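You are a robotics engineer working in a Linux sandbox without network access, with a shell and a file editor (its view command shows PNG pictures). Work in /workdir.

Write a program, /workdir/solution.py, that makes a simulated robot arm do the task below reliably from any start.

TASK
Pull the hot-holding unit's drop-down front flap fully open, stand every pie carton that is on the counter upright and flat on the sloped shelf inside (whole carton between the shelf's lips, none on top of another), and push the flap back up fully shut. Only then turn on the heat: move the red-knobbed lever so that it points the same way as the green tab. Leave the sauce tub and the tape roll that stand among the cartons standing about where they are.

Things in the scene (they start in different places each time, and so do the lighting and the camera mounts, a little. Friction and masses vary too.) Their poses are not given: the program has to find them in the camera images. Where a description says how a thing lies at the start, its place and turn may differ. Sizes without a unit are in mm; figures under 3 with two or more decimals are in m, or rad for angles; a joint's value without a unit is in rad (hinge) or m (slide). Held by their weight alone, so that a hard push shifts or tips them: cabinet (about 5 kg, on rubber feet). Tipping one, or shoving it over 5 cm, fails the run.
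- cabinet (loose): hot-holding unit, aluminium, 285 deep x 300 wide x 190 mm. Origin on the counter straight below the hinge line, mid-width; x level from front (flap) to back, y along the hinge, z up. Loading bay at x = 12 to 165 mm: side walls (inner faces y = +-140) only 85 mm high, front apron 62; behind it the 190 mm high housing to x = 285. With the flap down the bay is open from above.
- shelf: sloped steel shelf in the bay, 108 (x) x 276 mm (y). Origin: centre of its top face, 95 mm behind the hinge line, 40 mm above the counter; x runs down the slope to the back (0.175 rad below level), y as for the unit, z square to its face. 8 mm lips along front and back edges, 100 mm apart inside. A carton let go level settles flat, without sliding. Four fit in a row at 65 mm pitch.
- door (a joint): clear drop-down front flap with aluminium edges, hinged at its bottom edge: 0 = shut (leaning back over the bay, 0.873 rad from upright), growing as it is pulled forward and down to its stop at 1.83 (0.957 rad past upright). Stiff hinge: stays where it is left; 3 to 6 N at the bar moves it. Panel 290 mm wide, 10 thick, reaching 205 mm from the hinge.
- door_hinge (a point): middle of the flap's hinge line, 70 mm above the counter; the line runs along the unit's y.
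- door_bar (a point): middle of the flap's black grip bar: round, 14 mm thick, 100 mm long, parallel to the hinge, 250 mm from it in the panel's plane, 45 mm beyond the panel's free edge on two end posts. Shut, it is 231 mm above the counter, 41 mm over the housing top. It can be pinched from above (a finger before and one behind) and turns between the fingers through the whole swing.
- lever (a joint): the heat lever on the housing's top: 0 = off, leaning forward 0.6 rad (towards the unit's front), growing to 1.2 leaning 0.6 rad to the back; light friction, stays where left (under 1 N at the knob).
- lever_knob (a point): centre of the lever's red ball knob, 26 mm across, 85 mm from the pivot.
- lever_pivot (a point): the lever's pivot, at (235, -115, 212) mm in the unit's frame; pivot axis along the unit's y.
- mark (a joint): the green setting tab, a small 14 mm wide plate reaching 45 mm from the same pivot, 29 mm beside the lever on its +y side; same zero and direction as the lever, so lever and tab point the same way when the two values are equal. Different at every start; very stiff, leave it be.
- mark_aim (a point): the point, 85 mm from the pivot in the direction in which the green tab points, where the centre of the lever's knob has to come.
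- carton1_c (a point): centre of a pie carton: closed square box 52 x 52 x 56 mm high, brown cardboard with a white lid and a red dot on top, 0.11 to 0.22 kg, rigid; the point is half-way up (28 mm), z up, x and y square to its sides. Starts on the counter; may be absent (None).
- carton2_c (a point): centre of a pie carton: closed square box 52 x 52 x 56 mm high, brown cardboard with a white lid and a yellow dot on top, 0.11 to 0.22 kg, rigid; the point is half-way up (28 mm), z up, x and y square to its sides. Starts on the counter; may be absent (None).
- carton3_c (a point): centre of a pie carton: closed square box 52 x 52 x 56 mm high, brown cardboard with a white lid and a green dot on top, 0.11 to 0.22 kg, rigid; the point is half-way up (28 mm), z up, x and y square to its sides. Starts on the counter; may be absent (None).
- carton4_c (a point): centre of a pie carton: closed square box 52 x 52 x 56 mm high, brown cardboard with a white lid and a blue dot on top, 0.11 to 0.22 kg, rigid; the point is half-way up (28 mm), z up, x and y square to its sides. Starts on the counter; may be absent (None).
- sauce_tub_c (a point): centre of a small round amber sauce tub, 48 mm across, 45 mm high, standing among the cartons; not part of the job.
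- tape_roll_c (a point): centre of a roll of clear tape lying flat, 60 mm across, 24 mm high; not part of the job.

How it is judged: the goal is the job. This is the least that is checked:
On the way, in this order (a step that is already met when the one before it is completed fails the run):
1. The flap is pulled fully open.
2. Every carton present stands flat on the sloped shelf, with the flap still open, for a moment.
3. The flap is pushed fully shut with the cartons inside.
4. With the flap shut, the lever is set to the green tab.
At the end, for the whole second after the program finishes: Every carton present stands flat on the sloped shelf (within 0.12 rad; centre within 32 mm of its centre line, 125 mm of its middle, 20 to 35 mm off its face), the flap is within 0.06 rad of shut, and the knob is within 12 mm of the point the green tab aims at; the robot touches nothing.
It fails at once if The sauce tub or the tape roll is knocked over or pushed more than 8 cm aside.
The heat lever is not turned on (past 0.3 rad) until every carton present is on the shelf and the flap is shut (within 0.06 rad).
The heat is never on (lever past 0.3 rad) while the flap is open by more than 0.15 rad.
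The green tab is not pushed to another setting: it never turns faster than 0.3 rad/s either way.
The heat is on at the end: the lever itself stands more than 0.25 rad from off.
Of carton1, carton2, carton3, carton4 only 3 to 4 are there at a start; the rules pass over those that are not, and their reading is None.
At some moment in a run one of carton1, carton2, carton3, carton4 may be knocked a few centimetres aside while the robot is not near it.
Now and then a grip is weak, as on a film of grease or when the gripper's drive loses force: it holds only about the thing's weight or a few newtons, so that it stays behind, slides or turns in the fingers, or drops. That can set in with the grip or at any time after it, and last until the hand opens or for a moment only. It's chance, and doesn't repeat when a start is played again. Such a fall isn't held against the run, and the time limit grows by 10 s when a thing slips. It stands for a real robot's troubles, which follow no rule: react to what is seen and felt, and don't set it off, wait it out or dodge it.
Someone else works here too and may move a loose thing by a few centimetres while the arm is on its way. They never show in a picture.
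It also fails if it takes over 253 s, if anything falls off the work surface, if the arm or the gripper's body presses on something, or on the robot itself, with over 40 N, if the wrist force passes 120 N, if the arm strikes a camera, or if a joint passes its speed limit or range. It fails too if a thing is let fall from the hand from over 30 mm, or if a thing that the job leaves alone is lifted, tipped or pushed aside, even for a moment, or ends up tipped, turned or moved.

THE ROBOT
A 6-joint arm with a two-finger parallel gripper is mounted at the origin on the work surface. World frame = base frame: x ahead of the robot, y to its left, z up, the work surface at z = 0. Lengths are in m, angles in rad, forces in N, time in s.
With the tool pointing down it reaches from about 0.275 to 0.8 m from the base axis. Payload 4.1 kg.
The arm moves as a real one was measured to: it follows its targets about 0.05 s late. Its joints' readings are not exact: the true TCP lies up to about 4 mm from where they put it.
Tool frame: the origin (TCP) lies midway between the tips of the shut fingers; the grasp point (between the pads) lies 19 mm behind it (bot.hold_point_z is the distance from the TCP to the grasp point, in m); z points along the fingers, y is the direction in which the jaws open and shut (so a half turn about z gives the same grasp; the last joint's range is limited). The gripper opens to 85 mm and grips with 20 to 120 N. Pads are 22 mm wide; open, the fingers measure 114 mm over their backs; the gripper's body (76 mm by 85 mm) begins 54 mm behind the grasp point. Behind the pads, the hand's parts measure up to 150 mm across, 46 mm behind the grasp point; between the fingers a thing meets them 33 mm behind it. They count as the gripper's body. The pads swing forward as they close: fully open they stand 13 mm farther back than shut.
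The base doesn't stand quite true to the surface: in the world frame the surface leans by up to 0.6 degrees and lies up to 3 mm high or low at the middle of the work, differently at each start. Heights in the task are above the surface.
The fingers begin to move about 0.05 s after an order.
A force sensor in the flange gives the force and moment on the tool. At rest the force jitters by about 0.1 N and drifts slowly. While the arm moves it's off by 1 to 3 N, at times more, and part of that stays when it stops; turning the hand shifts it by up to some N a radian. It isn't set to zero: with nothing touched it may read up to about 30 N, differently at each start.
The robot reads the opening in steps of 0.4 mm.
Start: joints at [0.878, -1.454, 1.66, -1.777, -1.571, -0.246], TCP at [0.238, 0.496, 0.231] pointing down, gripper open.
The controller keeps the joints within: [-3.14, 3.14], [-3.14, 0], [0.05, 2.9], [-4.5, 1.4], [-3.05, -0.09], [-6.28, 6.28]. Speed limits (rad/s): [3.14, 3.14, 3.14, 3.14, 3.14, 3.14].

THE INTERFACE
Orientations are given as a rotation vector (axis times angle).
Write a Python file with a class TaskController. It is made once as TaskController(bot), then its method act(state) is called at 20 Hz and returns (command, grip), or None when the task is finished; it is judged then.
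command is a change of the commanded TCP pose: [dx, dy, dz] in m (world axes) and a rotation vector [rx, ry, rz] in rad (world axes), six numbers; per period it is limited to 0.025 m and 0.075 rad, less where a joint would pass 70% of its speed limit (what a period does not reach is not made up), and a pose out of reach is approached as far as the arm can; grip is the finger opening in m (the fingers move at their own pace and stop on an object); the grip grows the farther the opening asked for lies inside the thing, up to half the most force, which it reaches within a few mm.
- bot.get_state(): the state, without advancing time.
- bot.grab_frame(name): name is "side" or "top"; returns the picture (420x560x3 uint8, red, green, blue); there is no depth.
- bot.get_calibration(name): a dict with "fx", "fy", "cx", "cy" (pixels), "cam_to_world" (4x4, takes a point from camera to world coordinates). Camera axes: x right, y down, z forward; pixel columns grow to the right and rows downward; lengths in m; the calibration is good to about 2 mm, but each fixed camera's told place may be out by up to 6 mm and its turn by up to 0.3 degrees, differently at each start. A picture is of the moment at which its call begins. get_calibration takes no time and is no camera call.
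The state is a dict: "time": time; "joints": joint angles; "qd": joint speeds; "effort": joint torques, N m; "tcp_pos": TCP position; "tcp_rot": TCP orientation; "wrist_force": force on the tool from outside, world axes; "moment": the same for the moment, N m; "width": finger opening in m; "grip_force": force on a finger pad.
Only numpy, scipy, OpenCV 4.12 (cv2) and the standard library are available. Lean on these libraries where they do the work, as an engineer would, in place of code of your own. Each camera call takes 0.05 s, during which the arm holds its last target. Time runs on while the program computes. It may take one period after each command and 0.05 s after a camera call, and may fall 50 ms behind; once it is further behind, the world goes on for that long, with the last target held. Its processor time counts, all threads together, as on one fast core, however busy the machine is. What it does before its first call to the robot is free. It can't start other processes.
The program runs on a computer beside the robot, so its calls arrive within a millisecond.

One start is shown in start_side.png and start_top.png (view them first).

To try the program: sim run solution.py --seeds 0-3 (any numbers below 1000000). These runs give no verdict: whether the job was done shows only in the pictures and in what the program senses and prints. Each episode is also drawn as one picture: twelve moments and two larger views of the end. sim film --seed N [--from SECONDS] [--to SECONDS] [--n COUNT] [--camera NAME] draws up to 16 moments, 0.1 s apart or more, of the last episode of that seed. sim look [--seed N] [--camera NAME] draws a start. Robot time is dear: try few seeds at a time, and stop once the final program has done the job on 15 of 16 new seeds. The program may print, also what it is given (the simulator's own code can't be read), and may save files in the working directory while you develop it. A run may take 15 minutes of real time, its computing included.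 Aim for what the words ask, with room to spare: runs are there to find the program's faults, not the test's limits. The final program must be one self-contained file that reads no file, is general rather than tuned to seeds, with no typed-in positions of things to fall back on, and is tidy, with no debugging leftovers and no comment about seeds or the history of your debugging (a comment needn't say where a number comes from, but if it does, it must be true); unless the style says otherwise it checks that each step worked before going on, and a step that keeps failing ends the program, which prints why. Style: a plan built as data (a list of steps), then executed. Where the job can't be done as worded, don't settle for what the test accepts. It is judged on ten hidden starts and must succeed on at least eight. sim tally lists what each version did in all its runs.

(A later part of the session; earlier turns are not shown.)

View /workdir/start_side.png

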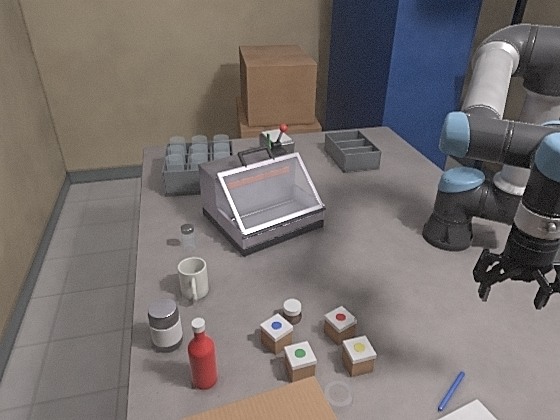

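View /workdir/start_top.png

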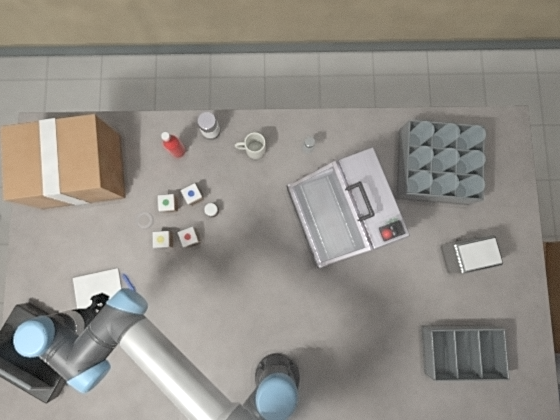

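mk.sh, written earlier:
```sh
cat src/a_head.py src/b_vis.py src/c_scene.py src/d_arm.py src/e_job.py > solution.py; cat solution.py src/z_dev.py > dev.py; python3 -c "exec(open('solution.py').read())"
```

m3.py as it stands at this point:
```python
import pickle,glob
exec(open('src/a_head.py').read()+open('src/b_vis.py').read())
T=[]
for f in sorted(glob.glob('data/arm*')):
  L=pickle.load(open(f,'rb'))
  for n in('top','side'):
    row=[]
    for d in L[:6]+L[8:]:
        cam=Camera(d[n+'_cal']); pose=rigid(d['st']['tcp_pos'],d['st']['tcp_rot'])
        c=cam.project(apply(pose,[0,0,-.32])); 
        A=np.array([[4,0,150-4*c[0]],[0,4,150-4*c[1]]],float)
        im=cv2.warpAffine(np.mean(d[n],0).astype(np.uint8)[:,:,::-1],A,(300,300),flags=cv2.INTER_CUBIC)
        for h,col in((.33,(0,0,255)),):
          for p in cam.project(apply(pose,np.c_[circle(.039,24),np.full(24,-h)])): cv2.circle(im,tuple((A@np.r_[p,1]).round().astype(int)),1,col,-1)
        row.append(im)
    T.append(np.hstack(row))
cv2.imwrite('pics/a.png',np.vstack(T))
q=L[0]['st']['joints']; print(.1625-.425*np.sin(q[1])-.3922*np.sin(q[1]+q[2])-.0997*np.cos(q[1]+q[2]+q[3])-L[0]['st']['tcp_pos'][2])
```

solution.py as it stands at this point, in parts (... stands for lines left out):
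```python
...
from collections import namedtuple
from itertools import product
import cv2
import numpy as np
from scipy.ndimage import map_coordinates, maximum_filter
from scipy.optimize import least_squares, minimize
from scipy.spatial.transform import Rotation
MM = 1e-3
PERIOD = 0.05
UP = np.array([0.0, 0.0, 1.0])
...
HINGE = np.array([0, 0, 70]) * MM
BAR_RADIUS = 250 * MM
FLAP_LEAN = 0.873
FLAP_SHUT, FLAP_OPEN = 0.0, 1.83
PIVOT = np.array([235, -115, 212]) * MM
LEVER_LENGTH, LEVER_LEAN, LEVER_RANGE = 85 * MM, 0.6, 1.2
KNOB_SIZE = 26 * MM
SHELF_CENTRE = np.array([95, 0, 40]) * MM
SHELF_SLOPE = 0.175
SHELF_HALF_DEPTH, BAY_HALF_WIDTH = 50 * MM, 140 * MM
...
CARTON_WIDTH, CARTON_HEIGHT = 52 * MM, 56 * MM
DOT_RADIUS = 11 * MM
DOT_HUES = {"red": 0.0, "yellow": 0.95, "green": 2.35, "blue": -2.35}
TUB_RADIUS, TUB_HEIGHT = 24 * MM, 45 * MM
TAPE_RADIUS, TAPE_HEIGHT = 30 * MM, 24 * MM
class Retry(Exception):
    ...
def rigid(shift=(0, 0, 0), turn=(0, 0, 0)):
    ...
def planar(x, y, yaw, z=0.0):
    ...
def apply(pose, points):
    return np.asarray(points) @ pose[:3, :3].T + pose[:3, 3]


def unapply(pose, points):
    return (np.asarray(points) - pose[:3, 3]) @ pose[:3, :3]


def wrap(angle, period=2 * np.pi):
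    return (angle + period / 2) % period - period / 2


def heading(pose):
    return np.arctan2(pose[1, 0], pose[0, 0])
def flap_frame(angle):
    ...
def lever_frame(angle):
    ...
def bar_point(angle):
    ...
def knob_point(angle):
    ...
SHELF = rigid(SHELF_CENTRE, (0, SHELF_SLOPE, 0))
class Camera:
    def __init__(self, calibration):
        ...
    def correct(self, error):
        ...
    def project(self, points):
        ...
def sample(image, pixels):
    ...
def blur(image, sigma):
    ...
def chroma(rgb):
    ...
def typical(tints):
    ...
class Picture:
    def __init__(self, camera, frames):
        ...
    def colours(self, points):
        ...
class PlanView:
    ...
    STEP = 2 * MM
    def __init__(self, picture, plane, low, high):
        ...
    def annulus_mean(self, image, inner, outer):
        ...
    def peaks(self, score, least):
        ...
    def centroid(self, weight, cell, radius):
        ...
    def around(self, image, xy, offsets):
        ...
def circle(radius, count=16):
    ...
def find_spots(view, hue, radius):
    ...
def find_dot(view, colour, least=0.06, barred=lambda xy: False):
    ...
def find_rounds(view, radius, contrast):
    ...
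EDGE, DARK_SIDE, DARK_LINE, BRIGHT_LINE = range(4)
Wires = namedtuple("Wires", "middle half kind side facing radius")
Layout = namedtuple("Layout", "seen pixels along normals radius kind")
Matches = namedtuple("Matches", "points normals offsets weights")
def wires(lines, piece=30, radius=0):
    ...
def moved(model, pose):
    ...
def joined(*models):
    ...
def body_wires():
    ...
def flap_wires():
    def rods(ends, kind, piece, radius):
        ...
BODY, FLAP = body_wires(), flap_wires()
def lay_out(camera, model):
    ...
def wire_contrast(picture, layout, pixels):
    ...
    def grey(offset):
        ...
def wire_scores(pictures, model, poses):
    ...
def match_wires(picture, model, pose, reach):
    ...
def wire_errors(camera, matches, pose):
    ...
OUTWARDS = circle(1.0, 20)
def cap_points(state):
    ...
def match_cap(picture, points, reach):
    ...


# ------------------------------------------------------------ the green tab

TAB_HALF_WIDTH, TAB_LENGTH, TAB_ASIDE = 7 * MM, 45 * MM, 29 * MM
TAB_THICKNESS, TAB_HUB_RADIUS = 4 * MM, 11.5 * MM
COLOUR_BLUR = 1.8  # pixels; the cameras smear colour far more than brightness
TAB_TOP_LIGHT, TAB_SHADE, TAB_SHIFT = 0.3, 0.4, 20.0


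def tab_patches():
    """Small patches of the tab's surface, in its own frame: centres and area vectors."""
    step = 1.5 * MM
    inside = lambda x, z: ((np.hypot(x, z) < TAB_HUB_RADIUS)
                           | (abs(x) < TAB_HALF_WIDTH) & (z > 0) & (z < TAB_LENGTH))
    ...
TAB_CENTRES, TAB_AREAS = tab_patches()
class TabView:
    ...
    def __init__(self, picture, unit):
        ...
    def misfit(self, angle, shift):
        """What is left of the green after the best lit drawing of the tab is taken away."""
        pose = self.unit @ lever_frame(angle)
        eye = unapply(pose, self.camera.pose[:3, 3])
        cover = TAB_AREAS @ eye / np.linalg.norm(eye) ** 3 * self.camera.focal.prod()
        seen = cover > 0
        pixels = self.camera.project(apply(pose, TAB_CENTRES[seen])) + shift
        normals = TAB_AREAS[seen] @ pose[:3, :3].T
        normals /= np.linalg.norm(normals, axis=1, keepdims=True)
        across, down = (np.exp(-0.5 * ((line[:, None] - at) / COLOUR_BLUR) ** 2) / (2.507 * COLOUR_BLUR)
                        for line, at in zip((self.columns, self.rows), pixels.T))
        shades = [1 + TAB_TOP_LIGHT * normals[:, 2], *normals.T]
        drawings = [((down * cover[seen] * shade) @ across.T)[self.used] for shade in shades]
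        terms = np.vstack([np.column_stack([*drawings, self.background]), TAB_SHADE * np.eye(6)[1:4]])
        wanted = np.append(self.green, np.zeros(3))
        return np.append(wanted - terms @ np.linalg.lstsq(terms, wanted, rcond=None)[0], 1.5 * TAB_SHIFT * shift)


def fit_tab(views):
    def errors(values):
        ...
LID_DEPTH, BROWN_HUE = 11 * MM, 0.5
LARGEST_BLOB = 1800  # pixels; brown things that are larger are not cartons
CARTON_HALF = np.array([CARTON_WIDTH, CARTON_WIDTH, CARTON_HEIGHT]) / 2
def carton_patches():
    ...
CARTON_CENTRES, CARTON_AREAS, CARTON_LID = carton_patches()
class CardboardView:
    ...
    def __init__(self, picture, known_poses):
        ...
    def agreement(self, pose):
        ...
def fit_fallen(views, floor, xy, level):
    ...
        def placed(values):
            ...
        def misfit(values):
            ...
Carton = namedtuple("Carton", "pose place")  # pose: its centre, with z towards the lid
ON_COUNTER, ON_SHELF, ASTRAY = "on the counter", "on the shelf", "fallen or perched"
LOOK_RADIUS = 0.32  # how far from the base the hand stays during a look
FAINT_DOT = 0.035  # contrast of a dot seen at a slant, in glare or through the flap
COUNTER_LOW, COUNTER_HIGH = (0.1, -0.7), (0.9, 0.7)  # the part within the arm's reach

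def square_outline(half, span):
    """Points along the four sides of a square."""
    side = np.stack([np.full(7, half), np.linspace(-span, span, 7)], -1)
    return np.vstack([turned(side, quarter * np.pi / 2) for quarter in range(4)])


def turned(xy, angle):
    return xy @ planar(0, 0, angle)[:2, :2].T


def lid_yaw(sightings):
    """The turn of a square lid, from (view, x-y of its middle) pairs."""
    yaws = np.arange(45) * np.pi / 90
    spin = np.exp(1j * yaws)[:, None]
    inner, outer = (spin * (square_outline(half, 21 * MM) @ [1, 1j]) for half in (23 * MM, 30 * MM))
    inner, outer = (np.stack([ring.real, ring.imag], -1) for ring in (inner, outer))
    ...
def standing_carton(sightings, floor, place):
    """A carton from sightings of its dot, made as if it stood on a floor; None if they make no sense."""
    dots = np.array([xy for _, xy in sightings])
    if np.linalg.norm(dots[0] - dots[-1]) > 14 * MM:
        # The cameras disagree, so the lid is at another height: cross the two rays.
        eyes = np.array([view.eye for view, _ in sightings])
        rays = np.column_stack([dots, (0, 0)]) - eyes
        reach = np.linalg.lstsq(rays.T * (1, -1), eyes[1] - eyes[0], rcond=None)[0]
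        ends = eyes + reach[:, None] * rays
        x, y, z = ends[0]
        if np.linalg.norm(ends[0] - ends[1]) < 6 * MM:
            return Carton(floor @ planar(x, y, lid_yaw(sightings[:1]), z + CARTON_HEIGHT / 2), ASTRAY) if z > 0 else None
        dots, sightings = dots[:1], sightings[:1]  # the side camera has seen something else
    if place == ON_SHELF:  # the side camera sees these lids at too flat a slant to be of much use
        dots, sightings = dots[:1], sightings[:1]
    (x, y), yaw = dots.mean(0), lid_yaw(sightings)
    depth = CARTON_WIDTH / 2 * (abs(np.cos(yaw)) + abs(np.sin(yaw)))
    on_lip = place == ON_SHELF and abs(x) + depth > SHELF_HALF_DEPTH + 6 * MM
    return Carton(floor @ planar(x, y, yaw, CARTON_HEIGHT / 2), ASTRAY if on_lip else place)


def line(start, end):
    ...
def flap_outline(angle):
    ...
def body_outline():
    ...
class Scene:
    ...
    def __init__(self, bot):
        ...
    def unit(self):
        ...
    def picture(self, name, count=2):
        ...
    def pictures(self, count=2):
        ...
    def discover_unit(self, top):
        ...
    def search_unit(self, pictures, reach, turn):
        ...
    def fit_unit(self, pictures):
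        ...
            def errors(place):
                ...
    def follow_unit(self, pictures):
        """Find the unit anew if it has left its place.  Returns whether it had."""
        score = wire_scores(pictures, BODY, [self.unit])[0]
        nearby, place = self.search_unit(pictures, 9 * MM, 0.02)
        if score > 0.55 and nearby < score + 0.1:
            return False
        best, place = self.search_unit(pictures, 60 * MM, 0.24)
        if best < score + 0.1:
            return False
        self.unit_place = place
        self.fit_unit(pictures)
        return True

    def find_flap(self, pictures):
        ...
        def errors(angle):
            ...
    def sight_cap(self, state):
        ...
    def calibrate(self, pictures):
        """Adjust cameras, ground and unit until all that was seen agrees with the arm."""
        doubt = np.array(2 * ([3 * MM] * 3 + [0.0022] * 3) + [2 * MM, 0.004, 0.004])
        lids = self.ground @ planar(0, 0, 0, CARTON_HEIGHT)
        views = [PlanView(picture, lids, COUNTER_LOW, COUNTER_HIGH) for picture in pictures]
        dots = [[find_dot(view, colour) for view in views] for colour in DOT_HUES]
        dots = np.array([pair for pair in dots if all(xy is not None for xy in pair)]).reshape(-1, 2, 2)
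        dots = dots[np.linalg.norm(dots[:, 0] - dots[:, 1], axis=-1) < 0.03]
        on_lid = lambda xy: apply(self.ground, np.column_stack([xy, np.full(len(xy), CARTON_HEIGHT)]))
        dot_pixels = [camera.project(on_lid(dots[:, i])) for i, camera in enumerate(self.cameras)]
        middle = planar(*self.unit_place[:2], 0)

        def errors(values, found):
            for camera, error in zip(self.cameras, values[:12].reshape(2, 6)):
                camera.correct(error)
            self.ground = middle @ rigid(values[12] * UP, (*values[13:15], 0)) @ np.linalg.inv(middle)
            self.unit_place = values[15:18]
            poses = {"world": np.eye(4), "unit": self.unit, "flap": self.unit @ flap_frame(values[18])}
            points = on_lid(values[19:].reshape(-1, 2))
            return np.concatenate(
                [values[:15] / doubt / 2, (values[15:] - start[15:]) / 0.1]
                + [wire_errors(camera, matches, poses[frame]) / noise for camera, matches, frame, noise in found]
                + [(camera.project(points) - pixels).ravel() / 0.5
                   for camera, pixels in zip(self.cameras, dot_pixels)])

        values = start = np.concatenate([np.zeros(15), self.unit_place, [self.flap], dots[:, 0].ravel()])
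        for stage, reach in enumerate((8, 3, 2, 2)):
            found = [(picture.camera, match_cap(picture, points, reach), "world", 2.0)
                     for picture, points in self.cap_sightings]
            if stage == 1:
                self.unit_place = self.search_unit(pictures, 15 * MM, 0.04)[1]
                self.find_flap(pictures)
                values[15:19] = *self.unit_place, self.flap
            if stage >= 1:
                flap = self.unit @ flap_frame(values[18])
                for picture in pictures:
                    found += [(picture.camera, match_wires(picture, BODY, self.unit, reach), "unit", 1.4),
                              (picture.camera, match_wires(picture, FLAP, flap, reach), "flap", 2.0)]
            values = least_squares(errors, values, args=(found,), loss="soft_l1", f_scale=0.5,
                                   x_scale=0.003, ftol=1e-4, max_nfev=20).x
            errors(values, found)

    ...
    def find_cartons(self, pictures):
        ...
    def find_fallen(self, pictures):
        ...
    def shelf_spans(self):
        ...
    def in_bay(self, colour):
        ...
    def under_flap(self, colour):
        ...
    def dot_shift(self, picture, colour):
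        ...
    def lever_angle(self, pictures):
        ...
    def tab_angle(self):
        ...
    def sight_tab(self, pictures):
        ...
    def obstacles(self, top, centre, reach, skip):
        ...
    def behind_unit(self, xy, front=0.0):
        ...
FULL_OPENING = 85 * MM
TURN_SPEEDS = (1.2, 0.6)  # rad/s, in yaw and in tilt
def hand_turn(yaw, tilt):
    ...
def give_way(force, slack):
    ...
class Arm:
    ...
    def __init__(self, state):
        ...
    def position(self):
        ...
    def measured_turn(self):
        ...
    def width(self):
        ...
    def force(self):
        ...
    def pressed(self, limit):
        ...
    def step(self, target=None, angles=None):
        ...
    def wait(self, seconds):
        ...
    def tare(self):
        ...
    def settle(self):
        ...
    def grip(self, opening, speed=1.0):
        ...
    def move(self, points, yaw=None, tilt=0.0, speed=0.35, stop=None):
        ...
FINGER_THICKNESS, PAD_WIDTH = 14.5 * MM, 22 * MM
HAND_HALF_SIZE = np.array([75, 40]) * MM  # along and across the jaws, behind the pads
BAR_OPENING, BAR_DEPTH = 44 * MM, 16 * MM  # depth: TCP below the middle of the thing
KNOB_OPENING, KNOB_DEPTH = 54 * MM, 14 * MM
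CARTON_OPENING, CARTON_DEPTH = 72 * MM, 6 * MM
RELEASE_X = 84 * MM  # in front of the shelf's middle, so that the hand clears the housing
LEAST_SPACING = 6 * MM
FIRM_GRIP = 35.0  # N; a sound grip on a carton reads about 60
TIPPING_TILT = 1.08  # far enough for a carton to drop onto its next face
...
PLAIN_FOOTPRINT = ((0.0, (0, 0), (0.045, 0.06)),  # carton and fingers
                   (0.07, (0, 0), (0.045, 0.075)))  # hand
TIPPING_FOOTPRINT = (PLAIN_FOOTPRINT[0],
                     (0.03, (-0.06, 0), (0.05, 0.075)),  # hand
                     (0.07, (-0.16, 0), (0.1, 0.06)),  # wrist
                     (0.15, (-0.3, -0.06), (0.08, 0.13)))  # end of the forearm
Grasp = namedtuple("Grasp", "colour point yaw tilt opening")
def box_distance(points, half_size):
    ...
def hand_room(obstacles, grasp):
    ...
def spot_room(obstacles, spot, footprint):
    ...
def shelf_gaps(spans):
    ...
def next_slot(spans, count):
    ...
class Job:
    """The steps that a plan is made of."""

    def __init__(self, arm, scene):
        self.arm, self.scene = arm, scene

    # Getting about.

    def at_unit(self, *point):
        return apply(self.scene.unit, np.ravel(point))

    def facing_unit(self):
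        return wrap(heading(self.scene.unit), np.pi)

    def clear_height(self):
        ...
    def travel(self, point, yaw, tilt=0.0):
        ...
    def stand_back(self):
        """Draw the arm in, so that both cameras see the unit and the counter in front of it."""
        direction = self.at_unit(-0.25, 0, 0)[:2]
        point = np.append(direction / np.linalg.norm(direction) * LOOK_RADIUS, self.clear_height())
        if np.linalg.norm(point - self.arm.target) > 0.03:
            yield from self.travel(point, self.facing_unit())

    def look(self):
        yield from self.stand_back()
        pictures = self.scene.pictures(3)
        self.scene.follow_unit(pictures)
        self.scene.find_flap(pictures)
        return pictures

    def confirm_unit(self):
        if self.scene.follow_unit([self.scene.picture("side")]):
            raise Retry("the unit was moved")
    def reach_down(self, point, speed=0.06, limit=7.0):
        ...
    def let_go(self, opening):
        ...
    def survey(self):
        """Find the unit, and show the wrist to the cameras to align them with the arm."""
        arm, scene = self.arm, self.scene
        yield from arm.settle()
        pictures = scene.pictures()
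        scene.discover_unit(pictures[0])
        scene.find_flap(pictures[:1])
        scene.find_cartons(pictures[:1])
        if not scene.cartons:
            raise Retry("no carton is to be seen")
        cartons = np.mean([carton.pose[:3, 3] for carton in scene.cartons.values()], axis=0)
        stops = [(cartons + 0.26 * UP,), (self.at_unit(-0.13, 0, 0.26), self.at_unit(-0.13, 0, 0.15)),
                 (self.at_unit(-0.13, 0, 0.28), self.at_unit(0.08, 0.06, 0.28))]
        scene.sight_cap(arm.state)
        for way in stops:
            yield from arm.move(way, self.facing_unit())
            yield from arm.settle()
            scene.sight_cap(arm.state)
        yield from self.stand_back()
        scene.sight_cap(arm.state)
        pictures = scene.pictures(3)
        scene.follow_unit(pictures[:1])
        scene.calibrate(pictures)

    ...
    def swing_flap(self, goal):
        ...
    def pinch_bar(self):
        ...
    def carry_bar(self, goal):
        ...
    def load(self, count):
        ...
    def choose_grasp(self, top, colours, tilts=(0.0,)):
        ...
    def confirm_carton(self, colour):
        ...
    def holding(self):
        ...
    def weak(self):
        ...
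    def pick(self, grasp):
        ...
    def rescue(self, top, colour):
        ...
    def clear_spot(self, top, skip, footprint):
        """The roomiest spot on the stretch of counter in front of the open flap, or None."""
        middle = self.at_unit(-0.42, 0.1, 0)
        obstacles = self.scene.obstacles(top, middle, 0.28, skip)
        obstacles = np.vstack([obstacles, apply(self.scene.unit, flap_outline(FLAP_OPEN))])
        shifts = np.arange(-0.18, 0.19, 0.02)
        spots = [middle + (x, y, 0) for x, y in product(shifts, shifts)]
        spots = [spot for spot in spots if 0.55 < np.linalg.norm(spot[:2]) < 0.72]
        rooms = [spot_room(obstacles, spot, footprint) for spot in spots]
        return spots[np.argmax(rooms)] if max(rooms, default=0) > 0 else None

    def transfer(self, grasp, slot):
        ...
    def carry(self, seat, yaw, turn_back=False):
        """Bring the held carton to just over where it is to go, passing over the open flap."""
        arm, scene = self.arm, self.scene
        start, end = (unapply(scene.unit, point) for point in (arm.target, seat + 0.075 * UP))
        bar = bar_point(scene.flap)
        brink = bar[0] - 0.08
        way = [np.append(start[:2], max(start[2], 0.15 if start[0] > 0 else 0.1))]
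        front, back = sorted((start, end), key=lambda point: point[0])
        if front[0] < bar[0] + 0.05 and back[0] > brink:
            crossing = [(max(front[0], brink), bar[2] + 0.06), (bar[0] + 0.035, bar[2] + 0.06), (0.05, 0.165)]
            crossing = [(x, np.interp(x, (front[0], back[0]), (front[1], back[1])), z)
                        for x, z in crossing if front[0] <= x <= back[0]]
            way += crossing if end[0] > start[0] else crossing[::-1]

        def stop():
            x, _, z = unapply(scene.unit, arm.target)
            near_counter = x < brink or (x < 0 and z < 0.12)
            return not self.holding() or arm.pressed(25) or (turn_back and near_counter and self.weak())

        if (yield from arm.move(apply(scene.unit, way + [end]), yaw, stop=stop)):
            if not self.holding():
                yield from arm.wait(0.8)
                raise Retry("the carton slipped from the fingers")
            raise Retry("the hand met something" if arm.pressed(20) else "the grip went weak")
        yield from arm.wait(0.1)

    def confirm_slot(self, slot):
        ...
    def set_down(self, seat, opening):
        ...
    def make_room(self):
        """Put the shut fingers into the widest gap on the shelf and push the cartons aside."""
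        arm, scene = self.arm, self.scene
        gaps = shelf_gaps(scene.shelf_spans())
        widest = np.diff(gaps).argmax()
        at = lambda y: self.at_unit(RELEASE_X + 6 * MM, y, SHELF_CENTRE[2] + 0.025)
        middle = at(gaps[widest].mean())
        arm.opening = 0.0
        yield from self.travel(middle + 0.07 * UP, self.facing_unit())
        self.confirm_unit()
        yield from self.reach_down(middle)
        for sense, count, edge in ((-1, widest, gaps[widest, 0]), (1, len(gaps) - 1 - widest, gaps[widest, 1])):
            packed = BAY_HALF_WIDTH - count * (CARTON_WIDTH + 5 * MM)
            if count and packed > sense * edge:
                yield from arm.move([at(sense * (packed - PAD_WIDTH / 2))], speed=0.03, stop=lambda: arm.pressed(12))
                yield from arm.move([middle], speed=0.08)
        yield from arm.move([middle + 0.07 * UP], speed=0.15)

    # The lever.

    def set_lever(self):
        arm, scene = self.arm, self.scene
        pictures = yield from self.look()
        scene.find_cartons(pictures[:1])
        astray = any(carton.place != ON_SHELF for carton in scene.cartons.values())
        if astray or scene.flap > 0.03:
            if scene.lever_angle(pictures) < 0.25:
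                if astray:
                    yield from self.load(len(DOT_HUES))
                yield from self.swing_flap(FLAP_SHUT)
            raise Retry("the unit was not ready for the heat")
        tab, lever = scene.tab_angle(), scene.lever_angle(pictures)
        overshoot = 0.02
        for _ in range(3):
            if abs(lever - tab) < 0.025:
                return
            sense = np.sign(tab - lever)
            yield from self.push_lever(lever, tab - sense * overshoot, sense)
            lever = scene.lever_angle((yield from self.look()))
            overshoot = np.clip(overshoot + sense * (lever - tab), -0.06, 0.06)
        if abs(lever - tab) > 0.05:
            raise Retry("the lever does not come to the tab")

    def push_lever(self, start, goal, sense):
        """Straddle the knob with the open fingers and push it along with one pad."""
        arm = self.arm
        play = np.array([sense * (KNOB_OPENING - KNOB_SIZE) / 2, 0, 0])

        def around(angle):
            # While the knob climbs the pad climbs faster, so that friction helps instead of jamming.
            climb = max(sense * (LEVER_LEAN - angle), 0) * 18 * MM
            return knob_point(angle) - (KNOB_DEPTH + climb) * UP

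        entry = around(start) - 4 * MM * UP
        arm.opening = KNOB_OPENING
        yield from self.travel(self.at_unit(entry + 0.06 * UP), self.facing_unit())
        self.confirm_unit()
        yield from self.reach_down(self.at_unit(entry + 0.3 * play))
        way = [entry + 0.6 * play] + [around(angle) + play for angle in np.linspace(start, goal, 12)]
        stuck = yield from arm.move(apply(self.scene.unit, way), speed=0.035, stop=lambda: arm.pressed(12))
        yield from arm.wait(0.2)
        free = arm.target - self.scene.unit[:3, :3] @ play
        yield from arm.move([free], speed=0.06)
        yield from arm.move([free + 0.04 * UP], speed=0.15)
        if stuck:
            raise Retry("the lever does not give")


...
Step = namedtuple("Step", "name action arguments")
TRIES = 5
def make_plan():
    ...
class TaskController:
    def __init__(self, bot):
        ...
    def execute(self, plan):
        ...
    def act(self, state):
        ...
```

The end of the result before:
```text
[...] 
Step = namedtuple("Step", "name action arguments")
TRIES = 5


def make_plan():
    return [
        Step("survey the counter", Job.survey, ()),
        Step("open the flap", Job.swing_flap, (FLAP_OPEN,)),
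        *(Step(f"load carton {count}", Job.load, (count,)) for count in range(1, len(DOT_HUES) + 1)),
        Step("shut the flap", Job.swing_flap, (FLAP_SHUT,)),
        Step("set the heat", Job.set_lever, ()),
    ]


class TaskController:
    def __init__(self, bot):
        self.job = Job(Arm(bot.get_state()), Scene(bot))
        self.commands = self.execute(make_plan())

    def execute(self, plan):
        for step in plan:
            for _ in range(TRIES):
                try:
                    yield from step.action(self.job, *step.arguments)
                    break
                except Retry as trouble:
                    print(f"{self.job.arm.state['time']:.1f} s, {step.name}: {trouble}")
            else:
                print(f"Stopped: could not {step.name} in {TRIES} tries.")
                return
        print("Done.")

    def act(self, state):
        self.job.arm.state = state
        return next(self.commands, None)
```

```bash
cd /workdir && cp -r src src_bak_$(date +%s) && python3 - <<'EOF'
import re
def sub(path, pairs):
    s = open(path).read()
    for a, b in pairs:
        assert s.count(a) == 1, (path, a, s.count(a))
        s = s.replace(a, b)
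    open(path, "w").write(s)

sub("src/a_head.py", [
("def wrap(angle,", "def turned(xy, angle):\n    return xy @ planar(0, 0, angle)[:2, :2].T\n\n\ndef wrap(angle,"),
])
sub("src/b_vis.py", [
("TAB_TOP_LIGHT, TAB_SHADE, TAB_SHIFT = 0.3, 0.4, 20.0\n",
 "TAB_TOP_LIGHT = 0.3  # how much brighter a face is taken to be when it looks up\n"
 "SHADE_PENALTY, SHIFT_PENALTY = 0.4, 30.0  # on other shading, and on shifting the drawing (per pixel)\n"),
("TAB_SHADE * np.eye(6)[1:4]", "SHADE_PENALTY * np.eye(6)[1:4]"),
("1.5 * TAB_SHIFT * shift", "SHIFT_PENALTY * shift"),
])
sub("src/c_scene.py", [
("def turned(xy, angle):\n    return xy @ planar(0, 0, angle)[:2, :2].T\n\n\n", ""),
("            return Carton(floor @ planar(x, y, lid_yaw(sightings[:1]), z + CARTON_HEIGHT / 2), ASTRAY) if z > 0 else None\n",
 "            pose = floor @ planar(x, y, lid_yaw(sightings[:1]), z + CARTON_HEIGHT / 2)\n"
 "            return Carton(pose, ASTRAY) if z > 0 else None\n"),
("nearby, place = self.search_unit(pictures, 9 * MM, 0.02)", "nearby, _ = self.search_unit(pictures, 9 * MM, 0.02)"),
("        values = start = np.concatenate([np.zeros(15), self.unit_place, [self.flap], dots[:, 0].ravel()])\n",
 "        # Camera errors (2 x 6), the ground's height and lean (3), unit (3), flap (1), dots (2 each).\n"
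 "        start = np.concatenate([np.zeros(15), self.unit_place, [self.flap], dots[:, 0].ravel()])\n"
 "        values = start.copy()\n"),
])
s = open("src/e_job.py").read()
s = s.replace("    def at_unit(self, *point):\n        return apply(self.scene.unit, np.ravel(point))",
              "    def at_unit(self, points):\n        return apply(self.scene.unit, points)")
s = re.sub(r"self\.at_unit\((-?0\.\d+, [-\d.]+, [-\d.]+)\)", r"self.at_unit((\1))", s)
s = s.replace("self.at_unit(RELEASE_X + 6 * MM, y, SHELF_CENTRE[2] + 0.025)", "self.at_unit((RELEASE_X + 6 * MM, y, SHELF_CENTRE[2] + 0.025))")
open("src/e_job.py", "w").write(s)
sub("src/e_job.py", [
("apply(scene.unit, way + [end])", "self.at_unit(way + [end])"),
("apply(self.scene.unit, way), speed=0.035", "self.at_unit(way), speed=0.035"),
("np.vstack([obstacles, apply(self.scene.unit, flap_outline(FLAP_OPEN))])", "np.vstack([obstacles, self.at_unit(flap_outline(FLAP_OPEN))])"),
("        stops = [(cartons + 0.26 * UP,), (self.at_unit((-0.13, 0, 0.26)), self.at_unit((-0.13, 0, 0.15))),\n"
 "                 (self.at_unit((-0.13, 0, 0.28)), self.at_unit((0.08, 0.06, 0.28)))]\n",
 "        ways = [[cartons + 0.26 * UP],\n"
 "                self.at_unit([(-0.13, 0, 0.26), (-0.13, 0, 0.15)]),\n"
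 "                self.at_unit([(-0.13, 0, 0.28), (0.08, 0.06, 0.28)])]\n"),
("for way in stops:", "for way in ways:"),
("    def set_lever(self):\n        arm, scene = self.arm, self.scene\n", "    def set_lever(self):\n        scene = self.scene\n"),
("    def look(self):\n        yield from self.stand_back()\n",
 "    def look(self):\n        if self.holding() and not self.weak():\n            raise Retry(\"a carton could not be put down\")\n        yield from self.stand_back()\n"),
])
EOF
sh mk.sh; grep -n "at_unit" solution.py src/y_drop.py src/z_dev.py; awk 'length>120{print FILENAME": "FNR": "length}' solution.py; python3 -m pyflakes solution.py 2>&1 | head; cat src/z_dev.py src/y_drop.py; sim tally
```

```text
solution.py:1051:    def at_unit(self, points):
solution.py:1073:        direction = self.at_unit((-0.25, 0, 0))[:2]
solution.py:1117:                self.at_unit([(-0.13, 0, 0.26), (-0.13, 0, 0.15)]),
solution.py:1118:                self.at_unit([(-0.13, 0, 0.28), (0.08, 0.06, 0.28)])]
solution.py:1137:        yield from self.travel(self.at_unit(grasp + 0.055 * UP), self.facing_unit())
solution.py:1139:        yield from self.reach_down(self.at_unit(grasp))
solution.py:1167:        offset = arm.target - self.at_unit(bar_point(angle))
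solution.py:1174:            yield from arm.step(self.at_unit(bar_point(angle)) + offset)
solution.py:1297:        middle = self.at_unit((-0.42, 0.1, 0))
solution.py:1299:        obstacles = np.vstack([obstacles, self.at_unit(flap_outline(FLAP_OPEN))])
solution.py:1315:            yield from self.carry(self.at_unit(release), self.facing_unit(), turn_back=True)
solution.py:1317:            yield from self.set_down(self.at_unit(release), CARTON_OPENING)
solution.py:1344:        if (yield from arm.move(self.at_unit(way + [end]), yaw, stop=stop)):
solution.py:1376:        at = lambda y: self.at_unit((RELEASE_X + 6 * MM, y, SHELF_CENTRE[2] + 0.025))
solution.py:1426:        yield from self.travel(self.at_unit(entry + 0.06 * UP), self.facing_unit())
solution.py:1428:        yield from self.reach_down(self.at_unit(entry + 0.3 * play))
solution.py:1430:        stuck = yield from arm.move(self.at_unit(way), speed=0.035, stop=lambda: arm.pressed(12))

import pickle as _pk, sys as _sys
_TC=TaskController
class _Bot:
    def __init__(s,b): s.b=b; s.frames=[]
    def __getattr__(s,k): return getattr(s.b,k)
    def grab_frame(s,n):
        f=s.b.grab_frame(n); s.frames.append((n,s.owner.t,s.owner.where(),f)); return f
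class TaskController(_TC):
    def __init__(s,bot):
        s.bot=_Bot(bot); s.bot.owner=s; s.t=0; s.log=[]; s.looks=[]; _TC.__init__(s,s.bot); s.last=''
        sc=s.job.scene; job=s.job
        s.id='%d'%(sc.cameras[0].told[0,3]*1e5); print('id',s.id); np.set_printoptions(suppress=True,linewidth=200)
        def wrapf(o,name,fn):
            f=getattr(o,name)
            def g(*a,**k):
                r=f(*a,**k); fn(r,*a); return r
            setattr(o,name,g)
        def fc(r,P):
            out=[]
            for k,c in sorted(sc.cartons.items()):
                p=np.linalg.inv(sc.unit@SHELF)@c.pose if c.place==ON_SHELF else c.pose
                out.append('%s%s(%.0f,%.0f,%.2f)'%(k[0],{ON_SHELF:'S',ON_COUNTER:''}.get(c.place,c.place),p[0,3]*1e3,p[1,3]*1e3,heading(p)))
            out!=getattr(s,'po',0) and s.t-getattr(s,'pt',-9)>1.5 and print('%.1f'%s.t,*out,)
            s.pt=s.t
        wrapf(sc,'find_cartons',fc)
        wrapf(sc,'dot_shift',lambda r,p,c: r is None and print('  %.1f hidden'%s.t,c,'top' if p.camera is sc.cameras[0] else 'side'))
        wrapf(job,'choose_grasp',lambda r,*a: (m:=hand_room(sc.obstacles(a[0],r.point,.16,r.colour),r))<.008 and print('  tight %.3f'%m,r))
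        def ff(r,P):
            if len(P)==2: s.looks.append(dict(t=s.t,rgb=[(p.rgb+.5).astype(np.uint8) for p in P],cams=[c.pose.copy() for c in sc.cameras],ground=sc.ground.copy(),place=sc.unit_place.copy(),flap=sc.flap))
            if s.t>7 and abs(sc.flap-getattr(s,'pf',9))>.008: print('%.1f flap %.3f'%(s.t,sc.flap),sc.unit_place.round(4)); s.pf=sc.flap
        wrapf(sc,'find_flap',ff)
        wrapf(sc,'follow_unit',lambda r,P: r and print('%.1f UNIT MOVED'%s.t,sc.unit_place.round(4)))
        wrapf(sc,'lever_angle',lambda r,P: print('%.1f lever %.3f'%(s.t,r)))
        wrapf(sc,'find_fallen',lambda r,P: print('  fallen',r is not None and (unapply(sc.unit,r[:3,3]).round(3),r[:3,2].round(2))))
        wrapf(job,'clear_spot',lambda r,*a: print('  spot',r))
        wrapf(sc,'tab_angle',lambda r,*a: print('tab %.3f'%r,np.round(sc.tab_angles,3)))
    def where(s):
        f=_sys._getframe(2); n=[]
        while f and f.f_code.co_name!='act': n.append(f.f_code.co_name); f=f.f_back
        return '/'.join(n[::-1])
    def act(s,st):
        s.t=st['time']
        try: r=_TC.act(s,st)
        except Exception:
            import traceback; traceback.print_exc(); r=None
        g=s.commands; n=[]
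        while g is not None and hasattr(g,'gi_code'): n.append(g.gi_code.co_name); g=g.gi_yieldfrom
        a=s.job.arm; s.log.append(dict(st,where='/'.join(n[1:]),zero=a.zero,target=a.target,opening=a.opening,flap=s.job.scene.flap))
        if r is None or (s.t>235 and not hasattr(s,'saved')):
            s.saved=1
            _pk.dump(dict(log=s.log,looks=s.looks[1:24],frames=[f for f in s.bot.frames if 'look' not in f[2] and 'survey' not in f[2]][::2][:30],cal={n:s.bot.get_calibration(n) for n in('top','side')},unit=s.job.scene.unit,caps=[(p.camera is s.job.scene.cameras[1],p.rgb.astype(np.uint8),q) for p,q in s.job.scene.cap_sightings]),open(f'data/run_{s.id}.pkl','wb'))
        return r

_TD=TaskController
DROPS=[[9,1.0],[1.6],[9,9,.65],[9,2.05]]
class TaskController(_TD):
    n=0; since=None; fired=False
    def act(s,st):
        r=_TD.act(s,st)
        if r is None: return r
        w=s.log[-1]['where']; D=DROPS[int(s.id)%len(DROPS)]
        if 'transfer/carry' in w and s.since is None: s.since=s.t; s.fired=False
        if 'transfer' not in w and s.since is not None: s.since=None; s.n+=1
        if s.since is not None and s.n<len(D) and D[s.n]<=s.t-s.since<D[s.n]+.25:
            if not s.fired: print('%.1f DROP at'%s.t,unapply(s.job.scene.unit,st['tcp_pos']).round(3)); s.fired=True
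            return r[0],.055
        return r
_TE=TaskController
class TaskController(_TE):
    """Staged troubles: bar lost mid-swing; third carton put where it leaves no room."""
    def __init__(s,bot):
        _TE.__init__(s,bot); s.cut=[]; s.t0=None
        if s.id in STAGE:
            s.n=99; tr=s.job.transfer; cnt=[0]
            def transfer(g,slot):
                k=len(s.job.scene.shelf_spans()); cnt[0]+=1
                return tr(g,STAGE[s.id].get(k,slot))
            s.job.transfer=transfer
    def act(s,st):
        r=_TE.act(s,st)
        if r is None or s.id not in STAGE: return r
        w=s.log[-1]['where']; f=s.job.scene.flap
        if 'carry_bar' in w:
            if len(s.cut)==0 and f>.85 or len(s.cut)==1 and s.t>60 and f<.4: s.cut.append(s.t); print('%.1f CUT'%s.t,f)
            if s.cut and s.t-s.cut[-1]<.5: return r[0],.0145
        return r
STAGE={'39384':{2:-.065},'39602':{1:.005,2:-.098}}
version 1, probe.py: 24 runs, on seeds 0-23; peak wrist force 0 N, highest fall 0 mm, largest shift of a thing to be left alone 0 mm
version 2, dev.py: 2 runs, on seeds 0-1; peak wrist force 0 N, highest fall 0 mm, largest shift of a thing to be left alone 0 mm
version 3, dev.py: 2 runs, on seeds 0-1; peak wrist force 2 N, highest fall 0 mm, largest shift of a thing to be left alone 0 mm
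version 4, dev.py: 2 runs, on seeds 0-1; peak wrist force 17 N, highest fall 0 mm, largest shift of a thing to be left alone 0 mm
version 5, dev.py: 4 runs, on seeds 2-5; peak wrist force 16 N, highest fall 1 mm, largest shift of a thing to be left alone 0 mm
version 6, dev.py: 8 runs, on seeds 10-17; peak wrist force 43 N, highest fall 4 mm, largest shift of a thing to be left alone 0 mm
version 7, drop.py: 4 runs, on seeds 20-23; peak wrist force 16 N, highest fall 185 mm, largest shift of a thing to be left alone 0 mm
version 8, drop.py: 4 runs, on seeds 11,20-21,23; peak wrist force 16 N, highest fall 186 mm, largest shift of a thing to be left alone 0 mm
version 9, drop.py: 4 runs, on seeds 3-4,21,23; peak wrist force 18 N, highest fall 74 mm, largest shift of a thing to be left alone 0 mm
The program as it stands hasn't run.
```

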